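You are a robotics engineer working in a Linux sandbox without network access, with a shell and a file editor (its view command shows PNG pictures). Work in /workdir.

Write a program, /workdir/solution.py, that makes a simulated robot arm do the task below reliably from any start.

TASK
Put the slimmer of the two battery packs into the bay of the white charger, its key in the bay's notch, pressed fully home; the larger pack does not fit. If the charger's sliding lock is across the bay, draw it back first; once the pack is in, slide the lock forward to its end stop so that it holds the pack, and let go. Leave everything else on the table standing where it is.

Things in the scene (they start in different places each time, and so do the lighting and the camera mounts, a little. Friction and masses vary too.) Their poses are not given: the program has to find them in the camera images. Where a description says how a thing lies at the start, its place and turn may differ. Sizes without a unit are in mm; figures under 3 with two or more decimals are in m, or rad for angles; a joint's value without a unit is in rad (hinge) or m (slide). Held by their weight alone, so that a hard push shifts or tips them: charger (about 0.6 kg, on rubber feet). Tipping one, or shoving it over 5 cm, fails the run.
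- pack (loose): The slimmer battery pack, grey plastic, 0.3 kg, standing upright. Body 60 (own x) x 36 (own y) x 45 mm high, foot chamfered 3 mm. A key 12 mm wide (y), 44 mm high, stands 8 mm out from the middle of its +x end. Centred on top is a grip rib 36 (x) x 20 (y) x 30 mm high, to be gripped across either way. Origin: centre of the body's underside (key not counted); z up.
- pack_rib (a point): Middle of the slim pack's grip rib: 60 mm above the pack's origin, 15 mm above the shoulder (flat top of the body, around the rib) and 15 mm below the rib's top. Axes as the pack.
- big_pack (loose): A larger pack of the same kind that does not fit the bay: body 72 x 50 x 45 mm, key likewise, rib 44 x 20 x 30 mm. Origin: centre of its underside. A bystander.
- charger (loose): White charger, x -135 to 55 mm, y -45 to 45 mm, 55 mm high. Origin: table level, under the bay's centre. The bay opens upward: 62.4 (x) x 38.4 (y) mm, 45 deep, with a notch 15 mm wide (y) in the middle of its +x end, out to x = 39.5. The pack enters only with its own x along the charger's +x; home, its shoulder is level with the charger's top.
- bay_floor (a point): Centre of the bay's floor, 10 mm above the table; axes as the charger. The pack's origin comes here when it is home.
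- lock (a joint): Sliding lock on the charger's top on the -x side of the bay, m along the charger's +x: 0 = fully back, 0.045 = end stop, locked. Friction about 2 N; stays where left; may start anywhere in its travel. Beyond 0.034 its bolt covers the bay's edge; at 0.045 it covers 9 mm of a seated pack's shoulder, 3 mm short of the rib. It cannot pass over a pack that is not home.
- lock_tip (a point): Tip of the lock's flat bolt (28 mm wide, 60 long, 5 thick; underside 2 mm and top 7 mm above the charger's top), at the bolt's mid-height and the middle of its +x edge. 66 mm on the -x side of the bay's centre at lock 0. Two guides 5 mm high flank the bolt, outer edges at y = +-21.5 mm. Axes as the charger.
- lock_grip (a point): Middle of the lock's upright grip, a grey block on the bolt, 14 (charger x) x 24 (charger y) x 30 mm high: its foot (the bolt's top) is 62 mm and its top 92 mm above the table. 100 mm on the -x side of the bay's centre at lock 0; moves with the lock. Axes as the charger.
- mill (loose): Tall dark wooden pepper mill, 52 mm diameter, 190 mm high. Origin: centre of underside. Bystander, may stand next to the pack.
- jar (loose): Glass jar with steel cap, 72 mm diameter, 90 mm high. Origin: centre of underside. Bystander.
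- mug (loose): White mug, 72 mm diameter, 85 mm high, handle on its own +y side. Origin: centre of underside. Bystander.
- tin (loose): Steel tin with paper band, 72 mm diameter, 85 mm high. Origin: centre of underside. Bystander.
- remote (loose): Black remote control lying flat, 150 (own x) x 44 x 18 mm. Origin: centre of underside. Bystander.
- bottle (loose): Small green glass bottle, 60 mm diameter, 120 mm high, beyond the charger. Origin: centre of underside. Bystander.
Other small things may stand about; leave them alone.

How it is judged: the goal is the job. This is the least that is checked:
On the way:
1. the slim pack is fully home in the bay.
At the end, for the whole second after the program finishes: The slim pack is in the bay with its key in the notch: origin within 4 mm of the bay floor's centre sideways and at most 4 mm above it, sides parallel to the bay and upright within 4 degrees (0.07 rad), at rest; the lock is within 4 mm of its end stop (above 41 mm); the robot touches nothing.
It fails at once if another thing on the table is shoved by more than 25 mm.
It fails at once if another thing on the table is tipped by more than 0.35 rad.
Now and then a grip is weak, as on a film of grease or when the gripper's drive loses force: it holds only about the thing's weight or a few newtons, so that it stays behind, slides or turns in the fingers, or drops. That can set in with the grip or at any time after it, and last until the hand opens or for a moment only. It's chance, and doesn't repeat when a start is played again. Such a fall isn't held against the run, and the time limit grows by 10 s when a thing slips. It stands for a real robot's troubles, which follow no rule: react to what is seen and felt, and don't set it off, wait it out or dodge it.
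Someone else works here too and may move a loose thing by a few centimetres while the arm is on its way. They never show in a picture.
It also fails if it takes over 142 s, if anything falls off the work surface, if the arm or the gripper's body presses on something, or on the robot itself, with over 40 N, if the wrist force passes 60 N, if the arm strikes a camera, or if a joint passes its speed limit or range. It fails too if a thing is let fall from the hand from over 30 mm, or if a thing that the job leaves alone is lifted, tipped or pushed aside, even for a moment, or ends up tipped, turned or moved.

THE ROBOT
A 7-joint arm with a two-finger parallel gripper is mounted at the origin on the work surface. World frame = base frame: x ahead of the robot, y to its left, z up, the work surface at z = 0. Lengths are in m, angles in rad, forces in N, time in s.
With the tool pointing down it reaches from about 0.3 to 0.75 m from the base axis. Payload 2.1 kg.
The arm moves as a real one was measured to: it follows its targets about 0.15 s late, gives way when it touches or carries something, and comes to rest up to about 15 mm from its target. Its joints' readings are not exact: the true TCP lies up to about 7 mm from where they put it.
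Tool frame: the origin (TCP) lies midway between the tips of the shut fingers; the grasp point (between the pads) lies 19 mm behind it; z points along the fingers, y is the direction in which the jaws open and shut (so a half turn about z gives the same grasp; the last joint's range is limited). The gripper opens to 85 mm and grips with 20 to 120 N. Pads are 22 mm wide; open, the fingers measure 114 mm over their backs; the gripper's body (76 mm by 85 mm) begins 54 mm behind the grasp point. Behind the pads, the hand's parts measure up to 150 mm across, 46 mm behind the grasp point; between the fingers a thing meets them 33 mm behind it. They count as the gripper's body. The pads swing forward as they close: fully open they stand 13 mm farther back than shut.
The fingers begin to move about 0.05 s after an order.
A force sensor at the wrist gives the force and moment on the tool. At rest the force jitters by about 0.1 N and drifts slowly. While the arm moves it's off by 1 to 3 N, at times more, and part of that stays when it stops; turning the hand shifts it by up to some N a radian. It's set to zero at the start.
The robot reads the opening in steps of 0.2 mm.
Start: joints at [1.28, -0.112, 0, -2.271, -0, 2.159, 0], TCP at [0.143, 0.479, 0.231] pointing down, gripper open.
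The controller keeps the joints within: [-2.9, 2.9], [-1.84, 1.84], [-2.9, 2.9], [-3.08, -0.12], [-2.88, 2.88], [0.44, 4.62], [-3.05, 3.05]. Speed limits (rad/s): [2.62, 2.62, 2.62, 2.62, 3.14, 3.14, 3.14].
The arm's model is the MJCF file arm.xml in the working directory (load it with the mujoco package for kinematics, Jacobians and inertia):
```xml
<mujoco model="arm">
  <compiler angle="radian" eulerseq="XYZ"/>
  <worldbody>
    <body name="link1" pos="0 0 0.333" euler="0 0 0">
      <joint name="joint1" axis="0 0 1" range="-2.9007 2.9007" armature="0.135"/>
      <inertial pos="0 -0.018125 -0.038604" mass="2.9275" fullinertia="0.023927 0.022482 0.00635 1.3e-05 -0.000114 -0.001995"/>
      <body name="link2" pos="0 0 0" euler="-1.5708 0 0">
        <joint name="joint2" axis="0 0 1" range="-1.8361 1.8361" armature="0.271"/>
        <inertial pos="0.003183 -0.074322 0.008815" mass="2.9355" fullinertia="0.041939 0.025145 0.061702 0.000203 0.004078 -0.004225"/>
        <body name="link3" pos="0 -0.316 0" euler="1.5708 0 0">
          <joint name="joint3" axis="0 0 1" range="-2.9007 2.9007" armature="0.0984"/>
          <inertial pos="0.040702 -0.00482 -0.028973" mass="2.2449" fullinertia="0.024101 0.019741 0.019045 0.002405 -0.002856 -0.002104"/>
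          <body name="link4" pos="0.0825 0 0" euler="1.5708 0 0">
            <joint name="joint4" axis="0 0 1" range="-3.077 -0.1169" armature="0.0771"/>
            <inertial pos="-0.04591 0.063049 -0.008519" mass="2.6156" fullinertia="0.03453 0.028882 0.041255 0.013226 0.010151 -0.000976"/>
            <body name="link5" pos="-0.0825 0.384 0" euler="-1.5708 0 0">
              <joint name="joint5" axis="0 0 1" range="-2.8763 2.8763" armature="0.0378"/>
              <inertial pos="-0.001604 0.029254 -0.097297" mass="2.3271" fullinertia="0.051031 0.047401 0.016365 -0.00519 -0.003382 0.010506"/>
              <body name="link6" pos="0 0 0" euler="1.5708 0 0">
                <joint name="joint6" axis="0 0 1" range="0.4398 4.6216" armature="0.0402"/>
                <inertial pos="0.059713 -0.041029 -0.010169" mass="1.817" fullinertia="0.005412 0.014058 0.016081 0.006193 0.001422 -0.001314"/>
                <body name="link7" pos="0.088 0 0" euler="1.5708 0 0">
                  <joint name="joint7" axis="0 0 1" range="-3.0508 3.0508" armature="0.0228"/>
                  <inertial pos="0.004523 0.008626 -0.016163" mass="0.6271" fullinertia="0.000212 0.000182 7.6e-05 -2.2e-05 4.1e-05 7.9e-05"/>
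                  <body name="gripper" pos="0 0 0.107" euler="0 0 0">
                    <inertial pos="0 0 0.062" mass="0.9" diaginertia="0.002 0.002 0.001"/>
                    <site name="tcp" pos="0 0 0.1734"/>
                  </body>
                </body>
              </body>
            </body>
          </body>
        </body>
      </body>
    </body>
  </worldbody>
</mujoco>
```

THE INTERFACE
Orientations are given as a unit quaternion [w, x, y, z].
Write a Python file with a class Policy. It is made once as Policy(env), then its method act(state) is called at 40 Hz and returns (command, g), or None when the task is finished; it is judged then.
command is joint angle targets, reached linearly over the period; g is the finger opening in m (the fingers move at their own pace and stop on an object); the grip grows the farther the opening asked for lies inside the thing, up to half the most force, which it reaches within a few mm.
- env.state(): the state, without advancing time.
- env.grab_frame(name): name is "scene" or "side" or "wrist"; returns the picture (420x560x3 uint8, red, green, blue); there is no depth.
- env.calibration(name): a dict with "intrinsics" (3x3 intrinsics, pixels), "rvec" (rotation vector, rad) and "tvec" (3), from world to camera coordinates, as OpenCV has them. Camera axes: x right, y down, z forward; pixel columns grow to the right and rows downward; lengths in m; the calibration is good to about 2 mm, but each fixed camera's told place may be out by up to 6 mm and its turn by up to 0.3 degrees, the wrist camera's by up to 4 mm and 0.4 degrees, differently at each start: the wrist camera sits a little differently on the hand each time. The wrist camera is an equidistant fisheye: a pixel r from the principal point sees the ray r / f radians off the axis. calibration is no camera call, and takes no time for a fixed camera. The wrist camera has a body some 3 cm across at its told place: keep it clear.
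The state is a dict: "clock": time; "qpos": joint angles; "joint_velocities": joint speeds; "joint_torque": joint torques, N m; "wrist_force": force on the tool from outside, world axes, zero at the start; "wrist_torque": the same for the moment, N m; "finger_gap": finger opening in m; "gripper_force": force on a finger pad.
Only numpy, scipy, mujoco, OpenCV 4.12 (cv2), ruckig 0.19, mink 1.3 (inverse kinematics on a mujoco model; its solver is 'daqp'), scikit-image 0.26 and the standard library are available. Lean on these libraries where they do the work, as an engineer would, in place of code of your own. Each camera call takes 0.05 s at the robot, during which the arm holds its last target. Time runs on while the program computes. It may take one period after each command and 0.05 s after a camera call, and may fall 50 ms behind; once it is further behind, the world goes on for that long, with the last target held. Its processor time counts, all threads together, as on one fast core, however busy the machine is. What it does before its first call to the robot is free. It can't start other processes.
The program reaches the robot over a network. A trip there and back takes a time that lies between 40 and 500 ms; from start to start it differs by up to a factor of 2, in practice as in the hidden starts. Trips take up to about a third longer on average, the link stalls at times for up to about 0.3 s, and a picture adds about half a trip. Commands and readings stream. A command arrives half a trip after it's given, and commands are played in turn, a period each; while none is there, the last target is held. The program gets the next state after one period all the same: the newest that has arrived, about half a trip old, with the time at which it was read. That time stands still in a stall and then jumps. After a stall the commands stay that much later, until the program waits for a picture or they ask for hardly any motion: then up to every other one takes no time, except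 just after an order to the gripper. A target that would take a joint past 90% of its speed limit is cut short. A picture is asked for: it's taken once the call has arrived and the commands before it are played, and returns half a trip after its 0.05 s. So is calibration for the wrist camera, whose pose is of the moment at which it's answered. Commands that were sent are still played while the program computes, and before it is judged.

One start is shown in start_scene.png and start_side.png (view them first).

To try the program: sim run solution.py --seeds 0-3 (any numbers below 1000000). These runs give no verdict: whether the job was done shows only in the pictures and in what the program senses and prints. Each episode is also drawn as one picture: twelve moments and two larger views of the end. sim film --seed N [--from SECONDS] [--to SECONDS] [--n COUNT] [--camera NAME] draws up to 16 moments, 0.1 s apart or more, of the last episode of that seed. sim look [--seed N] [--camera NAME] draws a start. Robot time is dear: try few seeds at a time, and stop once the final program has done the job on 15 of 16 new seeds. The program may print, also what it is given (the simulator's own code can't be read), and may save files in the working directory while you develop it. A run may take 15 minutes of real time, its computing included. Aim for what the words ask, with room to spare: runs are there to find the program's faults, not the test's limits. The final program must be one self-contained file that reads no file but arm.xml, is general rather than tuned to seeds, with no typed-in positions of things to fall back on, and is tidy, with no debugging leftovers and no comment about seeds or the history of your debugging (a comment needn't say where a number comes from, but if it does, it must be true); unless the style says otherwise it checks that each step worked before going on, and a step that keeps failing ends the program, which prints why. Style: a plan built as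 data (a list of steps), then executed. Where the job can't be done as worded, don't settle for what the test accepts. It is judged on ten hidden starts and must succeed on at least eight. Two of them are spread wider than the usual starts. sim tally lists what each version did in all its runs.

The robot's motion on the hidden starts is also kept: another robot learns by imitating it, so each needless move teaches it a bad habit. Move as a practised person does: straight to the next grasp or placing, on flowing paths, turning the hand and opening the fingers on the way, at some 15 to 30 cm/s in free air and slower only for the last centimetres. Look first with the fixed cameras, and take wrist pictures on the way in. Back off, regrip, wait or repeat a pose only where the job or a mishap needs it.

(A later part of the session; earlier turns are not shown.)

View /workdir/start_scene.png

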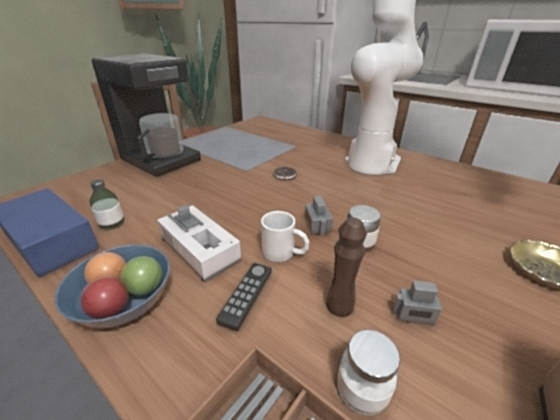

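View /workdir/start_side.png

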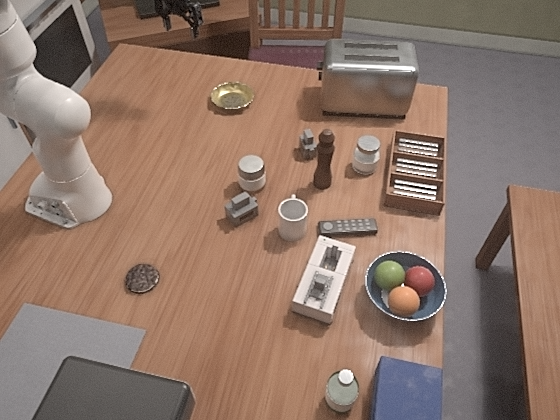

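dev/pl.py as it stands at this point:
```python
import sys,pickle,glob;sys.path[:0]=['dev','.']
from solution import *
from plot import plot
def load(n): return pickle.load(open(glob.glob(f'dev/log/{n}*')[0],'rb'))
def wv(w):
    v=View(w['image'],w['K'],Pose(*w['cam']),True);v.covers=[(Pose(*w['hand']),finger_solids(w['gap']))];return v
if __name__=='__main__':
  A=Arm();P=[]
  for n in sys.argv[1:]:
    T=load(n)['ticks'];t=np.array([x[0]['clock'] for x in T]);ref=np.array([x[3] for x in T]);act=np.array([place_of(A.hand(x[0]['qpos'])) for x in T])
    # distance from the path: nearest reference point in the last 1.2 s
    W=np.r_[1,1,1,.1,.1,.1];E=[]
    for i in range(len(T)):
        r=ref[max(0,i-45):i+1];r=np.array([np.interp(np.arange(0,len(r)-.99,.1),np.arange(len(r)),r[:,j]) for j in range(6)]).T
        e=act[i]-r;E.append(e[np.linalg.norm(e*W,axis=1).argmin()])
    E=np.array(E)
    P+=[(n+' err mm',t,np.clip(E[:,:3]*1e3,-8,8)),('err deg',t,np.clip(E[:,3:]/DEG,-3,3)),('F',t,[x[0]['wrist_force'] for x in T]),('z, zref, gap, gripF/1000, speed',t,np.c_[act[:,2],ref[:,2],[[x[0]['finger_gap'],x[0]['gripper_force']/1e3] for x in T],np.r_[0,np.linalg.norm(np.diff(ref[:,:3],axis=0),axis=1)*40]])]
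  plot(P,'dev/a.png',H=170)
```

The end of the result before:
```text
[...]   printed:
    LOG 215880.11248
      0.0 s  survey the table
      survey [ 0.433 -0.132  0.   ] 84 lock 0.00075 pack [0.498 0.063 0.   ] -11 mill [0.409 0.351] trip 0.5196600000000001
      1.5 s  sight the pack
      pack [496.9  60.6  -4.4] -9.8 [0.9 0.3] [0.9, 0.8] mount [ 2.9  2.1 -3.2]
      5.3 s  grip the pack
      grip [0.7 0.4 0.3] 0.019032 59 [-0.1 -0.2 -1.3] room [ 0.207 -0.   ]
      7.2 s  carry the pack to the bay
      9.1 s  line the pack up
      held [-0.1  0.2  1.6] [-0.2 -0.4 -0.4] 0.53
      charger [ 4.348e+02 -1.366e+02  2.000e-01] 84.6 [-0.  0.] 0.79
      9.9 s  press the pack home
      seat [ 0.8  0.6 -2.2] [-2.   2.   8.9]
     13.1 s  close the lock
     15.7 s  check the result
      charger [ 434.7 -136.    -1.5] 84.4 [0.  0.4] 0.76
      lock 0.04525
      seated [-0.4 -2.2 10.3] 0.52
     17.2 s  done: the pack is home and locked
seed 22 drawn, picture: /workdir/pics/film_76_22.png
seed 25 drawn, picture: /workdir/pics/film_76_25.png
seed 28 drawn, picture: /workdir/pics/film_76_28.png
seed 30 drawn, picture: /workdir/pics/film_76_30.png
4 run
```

```bash
cd /workdir && md5sum solution.py && sim run solution.py --seeds 200-203 2>&1 | cut -c1-170; sim tally | tail -3
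```

```text
2cf84376901d71b167336ba5a2844aa3  solution.py
seed 200: ran (18.17 s, 0.59 s of it while the program computed)
  peaks (forces smoothed over 0.04 s; joint_speed as a share of its limit): {'wrist_N': 9.83, 'joint_speed': 0.44}
  printed:
      0.0 s  survey the table
      1.2 s  sight the pack
      4.7 s  grip the pack
      6.4 s  carry the pack to the bay
      9.5 s  line the pack up
     10.2 s  press the pack home
     13.2 s  close the lock
     15.1 s  check the result
     16.7 s  done: the pack is home and locked
seed 201: ran (17.6 s, 0.56 s of it while the program computed)
  peaks (forces smoothed over 0.04 s; joint_speed as a share of its limit): {'wrist_N': 10.07, 'joint_speed': 0.7}
  printed:
      0.0 s  survey the table
      1.3 s  sight the pack
      4.9 s  grip the pack
      6.8 s  carry the pack to the bay
      8.5 s  line the pack up
      9.2 s  press the pack home
     12.3 s  close the lock
     14.6 s  check the result
     16.1 s  done: the pack is home and locked
seed 202: ran (17.1 s, 0.74 s of it while the program computed)
  peaks (forces smoothed over 0.04 s; joint_speed as a share of its limit): {'wrist_N': 9.0, 'joint_speed': 0.31}
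  printed:
      0.0 s  survey the table
      1.0 s  sight the pack
      4.7 s  grip the pack
      6.3 s  carry the pack to the bay
      8.6 s  line the pack up
      9.1 s  press the pack home
     12.3 s  close the lock
     14.3 s  check the result
     15.6 s  done: the pack is home and locked
seed 203: ran (55.37 s, 1.33 s of it while the program computed)
  peaks (forces smoothed over 0.04 s; joint_speed as a share of its limit): {'wrist_N': 17.54, 'joint_speed': 0.53}; upsets: ['pack was moved 23 mm at 12.5 s']
  printed:
      0.0 s  survey the table
      1.3 s  sight the lock
      6.9 s  draw the lock back
      9.6 s  sight the pack
     13.5 s  grip the pack
     15.3 s  carry the pack to the bay
     18.4 s  line the pack up
     19.3 s  press the pack home
     22.1 s  mishap: the pack caught on its way into the bay
     23.0 s  line the pack up
     23.7 s  press the pack home
     26.2 s  mishap: the pack caught on its way into the bay
     27.2 s  set the pack down
     33.3 s  sight the lock
     36.7 s  sight the pack
     40.3 s  grip the pack
     42.2 s  carry the pack to the bay
     45.3 s  line the pack up
     46.0 s  press the pack home
     49.1 s  close the lock
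     52.4 s  check the result
     53.8 s  done: the pack is home and locked
seed 200 drawn, picture: /workdir/pics/film_80_200.png
seed 201 drawn, picture: /workdir/pics/film_80_201.png
seed 202 drawn, picture: /workdir/pics/film_80_202.png
seed 203 drawn, picture: /workdir/pics/film_80_203.png
4 run
version 10, dev/toppler.py: 4 runs, on seeds 15,19,21-22; peak wrist force 12 N, highest fall 4 mm, largest shift of a thing to be left alone 0 mm
version 11, dev/logged.py: 4 runs, on seeds 22,25,28,30; peak wrist force 12 N, highest fall 0 mm, largest shift of a thing to be left alone 0 mm
version 12, solution.py as it stands: 4 runs, on seeds 200-203; peak wrist force 18 N, highest fall 2 mm, largest shift of a thing to be left alone 0 mm
```

```bash
cd /workdir && sim film --seed 203 --from 13 --to 27 --n 12 --camera wrist; cp pics/$(ls -t pics | head -1) dev/b.png; sim run dev/logged.py --seeds 203 2>&1 | cut -c1-170
```

View /workdir/dev/b.png

```text
picture: /workdir/pics/part_4_203.png
seed 203: ran (55.24 s, 1.33 s of it while the program computed)
  peaks (forces smoothed over 0.04 s; joint_speed as a share of its limit): {'wrist_N': 24.66, 'joint_speed': 0.56}; upsets: ['pack was moved 23 mm at 12.2 s']
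  printed:
    LOG 215999.15046
      0.0 s  survey the table
      survey [ 0.616 -0.309  0.   ] 76 lock 0.04225 pack [0.508 0.232 0.   ] 38 mill [0.402 0.035] trip 0.4909099999999998
      1.3 s  sight the lock
      charger [ 615.6 -308.2   -2.3] 76.5 [0.1 0.2] 0.73
      lock 0.043000000000000003
      6.7 s  draw the lock back
      charger [ 613.6 -310.1   -1.9] 76.8 [ 0.  -0.2] 0.67
      lock 0.014750000000000001
      9.3 s  sight the pack
      pack [ 4.920e+02  2.557e+02 -2.000e-01] 37.5 [ 0.4 -0.3] [0.9, 0.73] mount [ 1.9 -1.3  0.6]
     13.1 s  grip the pack
      grip [-0.5 -0.4  0.6] 0.034788 64 [ 0.1  0.4 -1.6] room [0.133 0.005]
     15.2 s  carry the pack to the bay
     18.3 s  line the pack up
      held [ -1.1  -4.2 -12.5] [-14.7   1.4   0.2] 0.43
      charger [ 612.4 -309.2   -0.7] 76.5 [ 0.2 -0.2] 0.66
     19.1 s  press the pack home
     21.9 s  mishap: the pack caught on its way into the bay
     22.8 s  line the pack up
      held [-1.   0.1  6.8] [ 0.4  0.4 -0.5] 0.44
      charger [ 6.116e+02 -3.091e+02  5.000e-01] 76.4 [ 0.2 -0.4] 0.72
     23.6 s  press the pack home
     25.9 s  mishap: the pack caught on its way into the bay
     26.8 s  set the pack down
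     33.0 s  sight the lock
      charger [ 615.  -307.9   -1. ] 76.5 [ 0.1 -0.4] 0.79
      lock 0.01425
     36.5 s  sight the pack
      pack [491.5 258.3  -1.9] 37.0 [-0.2  0.2] [0.88, 0.67] mount [ 1.9 -1.3  0.6]
     40.1 s  grip the pack
      grip [-0.1 -0.2 -0.1] 0.018876 60 [-0.6 -0.1  0.8] room [0.117 0.004]
     43.0 s  carry the pack to the bay
     46.1 s  line the pack up
      held [-1.  -0.7 -1. ] [-0.7  0.3  0. ] 0.54
      charger [ 6.151e+02 -3.109e+02 -5.000e-01] 76.5 [ 0.2 -0.1] 0.79
     46.8 s  press the pack home
      seat [ 0.8  0.1 -1.8] [-1.3  0.4  7.1]
     50.0 s  close the lock
     52.2 s  check the result
      charger [ 615.1 -310.6   -2.2] 76.5 [0.2 0.3] 0.75
      lock 0.04475
      seated [-1.2 -1.8 12. ] 0.57
     53.6 s  done: the pack is home and locked
seed 203 drawn, picture: /workdir/pics/film_81_203.png
1 run
```

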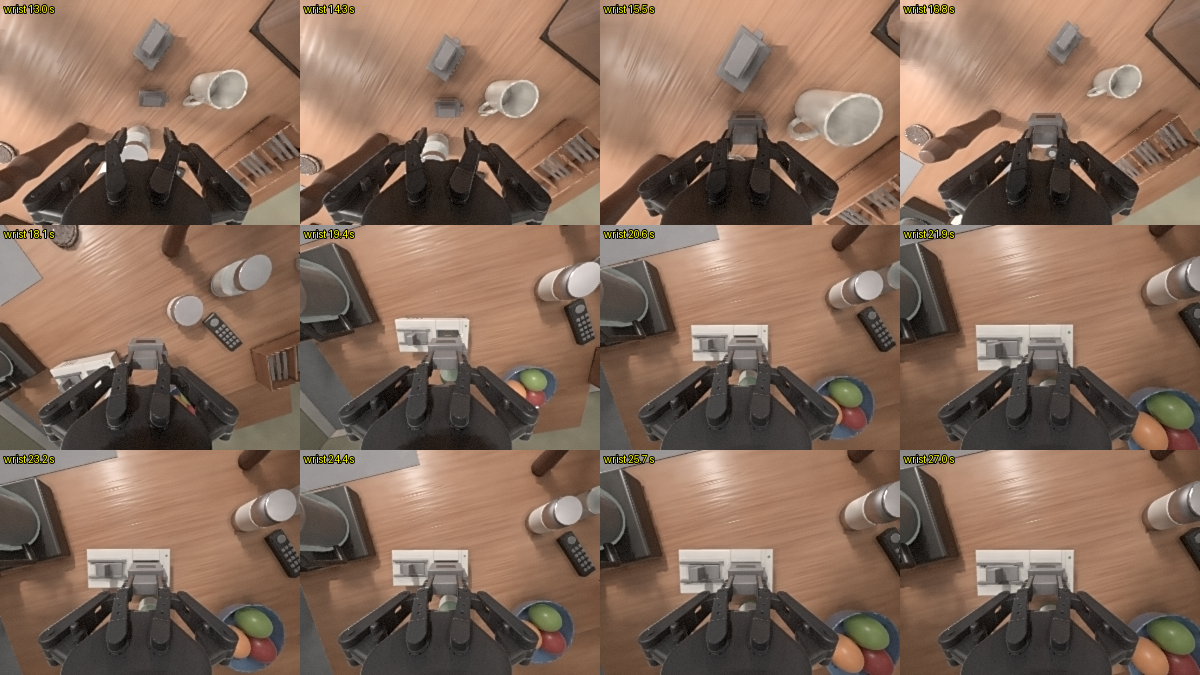

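```bash
cd /workdir && cat > dev/t17.py <<'E'
from pl import *
np.set_printoptions(precision=1,suppress=True,linewidth=170)
ims=[];seen=set()
def desc(e,f):
    d=e.inv()@f.pose;return f"{d.p*1e3} {Rotation.from_matrix(d.R).as_rotvec(degrees=True)} {f.score:.2f}".ljust(44)
for f in sorted(glob.glob('dev/log/*.pkl'),reverse=True):
    L=pickle.load(open(f,'rb'))
    for w in L['wrist']:
        if not w['carrying'] or w['gap']<.016: continue
        v=wv(w);hand=Pose(*w['hand']);held=Pose(*w['held'])
        held=min((g.hand.inv() for g in PACK_GRIPS),key=lambda h:np.linalg.norm(h.R-held.R))
        e=hand@held;F=locate_held(v,hand,held);S=v.fit(PACK,search([v],PACK,e,[0],.003,.0007).pose,e,spread((6,6,1.5),.6))
        print(f[8:17],round(w['gap']*1e3),desc(e,F),desc(e,S))
        if w['gap']>.03 or len(ims)<3:
            im=cv2.resize(v.image,None,fx=3,fy=3,interpolation=cv2.INTER_CUBIC)
            for P,c in ((F.pose,(255,0,0)),(S.pose,(0,255,0))):
                for p in v.trace(PACK,P)[1]: cv2.circle(im,np.int32(3*p+1.5),1,c,-1)
            ims.append(im[560:960,640:1040])
ims=(ims+[0*ims[0]]*12)[:12]
cv2.imwrite('dev/a.png',np.vstack([np.hstack(ims[i:i+4]) for i in range(0,12,4)])[...,::-1])
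E
python dev/t17.py
```

View /workdir/dev/a.png

```text
215999.15 35 [ -1.1  -4.2 -12.5] [-14.7   1.4   0.2] 0.43 [-0.2 -0.2 -2. ] [0.6 0.1 0.2] 0.42         
215999.15 35 [-0.1 -0.1 -2.4] [0.7 0.1 0.1] 0.57          [-0.1 -0.  -2.2] [0.7 0.1 0.1] 0.57         
215999.15 19 [-1.  -0.7 -1. ] [-0.7  0.3  0. ] 0.54       [-1.  -0.7 -1. ] [-0.7  0.3  0. ] 0.54      
215880.11 19 [-0.1  0.2  1.6] [-0.2 -0.4 -0.4] 0.53       [-0.1  0.2  1.6] [-0.2 -0.4 -0.4] 0.53      
215880.06 35 [-0.2  0.  -0.4] [ 0.  -0.   0.1] 0.43       [-0.2 -0.  -0.4] [0.  0.  0.1] 0.43         
215880.02 19 [-1.3  0.3  1.6] [ 0.5 -0.3  0.1] 0.55       [-1.3  0.3  1.6] [ 0.5 -0.3  0.2] 0.55      
215879.81 19 [ 1.3 -0.4 -2.5] [-0.2 -0.1  0. ] 0.53       [ 1.3 -0.4 -2.6] [-0.2 -0.1  0. ] 0.53      
215624.16 19 [ 0.6 -0.5 -1.6] [-0.5  0.5 -0.1] 0.51       [ 0.6 -0.5 -1.5] [-0.5  0.5 -0.1] 0.51      
215624.14 19 [ 0.1 -0.4 -0.1] [-0.4  0.5 -0.1] 0.54       [ 0.1 -0.4 -0.1] [-0.4  0.5 -0.1] 0.54      
215623.97 19 [-1.8  0.3 -3. ] [0.5 0.1 0.2] 0.47          [-1.4  0.1  0.5] [ 0.5 -0.3  0.4] 0.46      
215514.48 19 [0.6 0.  1.7] [-0.  -0.5  0.2] 0.48          [-0.2  0.1  1.5] [-0.  -0.2  0.2] 0.46      
215269.89 19 [-0.1  0.  -2.3] [-0.1  0.1 -0.1] 0.52       [-0.1  0.1 -1.9] [-0.1  0.  -0. ] 0.52      
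215240.41 19 [ 1.  -0.5  2.9] [-0.5 -0.7  0. ] 0.55       [ 1.3 -0.5  0.9] [-0.2  0.9  0. ] 0.54      
215221.02 19 [-0.3  0.1 -2. ] [ 0.  -0.2  0.2] 0.51       [-0.2  0.1  1.3] [-0.1 -0.6  0.1] 0.48      
215220.64 35 [0.1 0.1 0.8] [ 0.7 -0.2  0.1] 0.47          [0.1 0.1 0.8] [ 0.7 -0.2  0.1] 0.47         
215220.59 21 [-0.9  0.5 -7.2] [-0.1  0.4  0.3] 0.52       [-1.5  0.7 -5.3] [-0.1  1.   0.5] 0.49      
214704.60 35 [ 0.4  3.3 -1.3] [ 0.9 -0.2 -0.4] 0.46       [ 0.3  3.3 -1.3] [ 0.9 -0.1 -0.4] 0.46      
214685.15 19 [ 0.3 -0.3  0.5] [0.1 0.2 0.1] 0.48          [ 0.3 -0.3  0.5] [0.1 0.2 0.1] 0.48         
214655.48 19 [ 0.3 -0.2  0.7] [-0.1 -0.1 -0.2] 0.45       [ 0.5 -0.3  1.3] [-0.1 -0.3 -0.1] 0.45      
214520.09 19 [ 1.7 -0.   0.6] [-0.   0.  -0.3] 0.55       [1.7 0.  0.6] [-0.   0.  -0.3] 0.55         
214520.07 35 [-0.2 -0.3 -0. ] [ 1.5  0.2 -0.4] 0.47       [-0.3 -0.7 -1. ] [0.2 0.5 0.6] 0.45         
214518.82 19 [-0.9  0.1  0.7] [ 0.1 -0.3  0.1] 0.50       [-0.9  0.2  0.6] [ 0.1 -0.3  0.1] 0.50      
214516.43 19 [-1.  -0.1  2.5] [-0.   0.1  0.2] 0.48       [-1.  -0.1  2.5] [-0.   0.1  0.2] 0.48      
214489.61 19 [0.  0.1 0. ] [-0.2 -0.1 -0.2] 0.49          [ 0.1  0.1 -0.2] [-0.2 -0.  -0.1] 0.49      
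214488.52 19 [-2.6  0.2  0.5] [-0.  -0.3  0. ] 0.61       [-2.6  0.3  0.4] [-0.  -0.3  0. ] 0.61      
214488.17 19 [ 0.9 -0.   0.4] [-0.2  1.2  0.3] 0.53       [0.8 0.  0.4] [-0.2  1.2  0.3] 0.53         
214486.65 19 [-0.4 -0.5  2.3] [-0.3  0.1  0.2] 0.50       [-0.4 -0.5  2.3] [-0.3  0.1  0.2] 0.50      
214241.23 19 [-2.1 -0.3  4.3] [-0.5  1.6  0.3] 0.47       [-2.  -0.2  2.7] [-0.5  0.7  0.6] 0.50      
214241.05 35 [-0.9 -0.   1.2] [-0.   0.6 -0.1] 0.55       [-0.9 -0.   1.2] [-0.   0.6 -0.1] 0.55      
214231.74 35 [ 0.1  1.3 -1.7] [ 0.5  0.2 -0.2] 0.54       [ 0.1  1.3 -1.7] [ 0.5  0.2 -0.2] 0.54      
214229.45 19 [-0.5 -0.5  0.2] [-0.3  0.4  0.2] 0.51       [-0.5 -0.5  0.2] [-0.3  0.4  0.2] 0.51      
213935.03 35 [0.7 6.2 1.7] [ 1.  -0.2  0.1] 0.54          [-0.4  5.7  0.5] [ 1.2  0.4 -0. ] 0.51      
213932.85 19 [-2.8 -0.1  3.2] [-0.2 -0.5  0.2] 0.49       [-2.9 -0.1  3.6] [-0.1  0.4  0.2] 0.50
```

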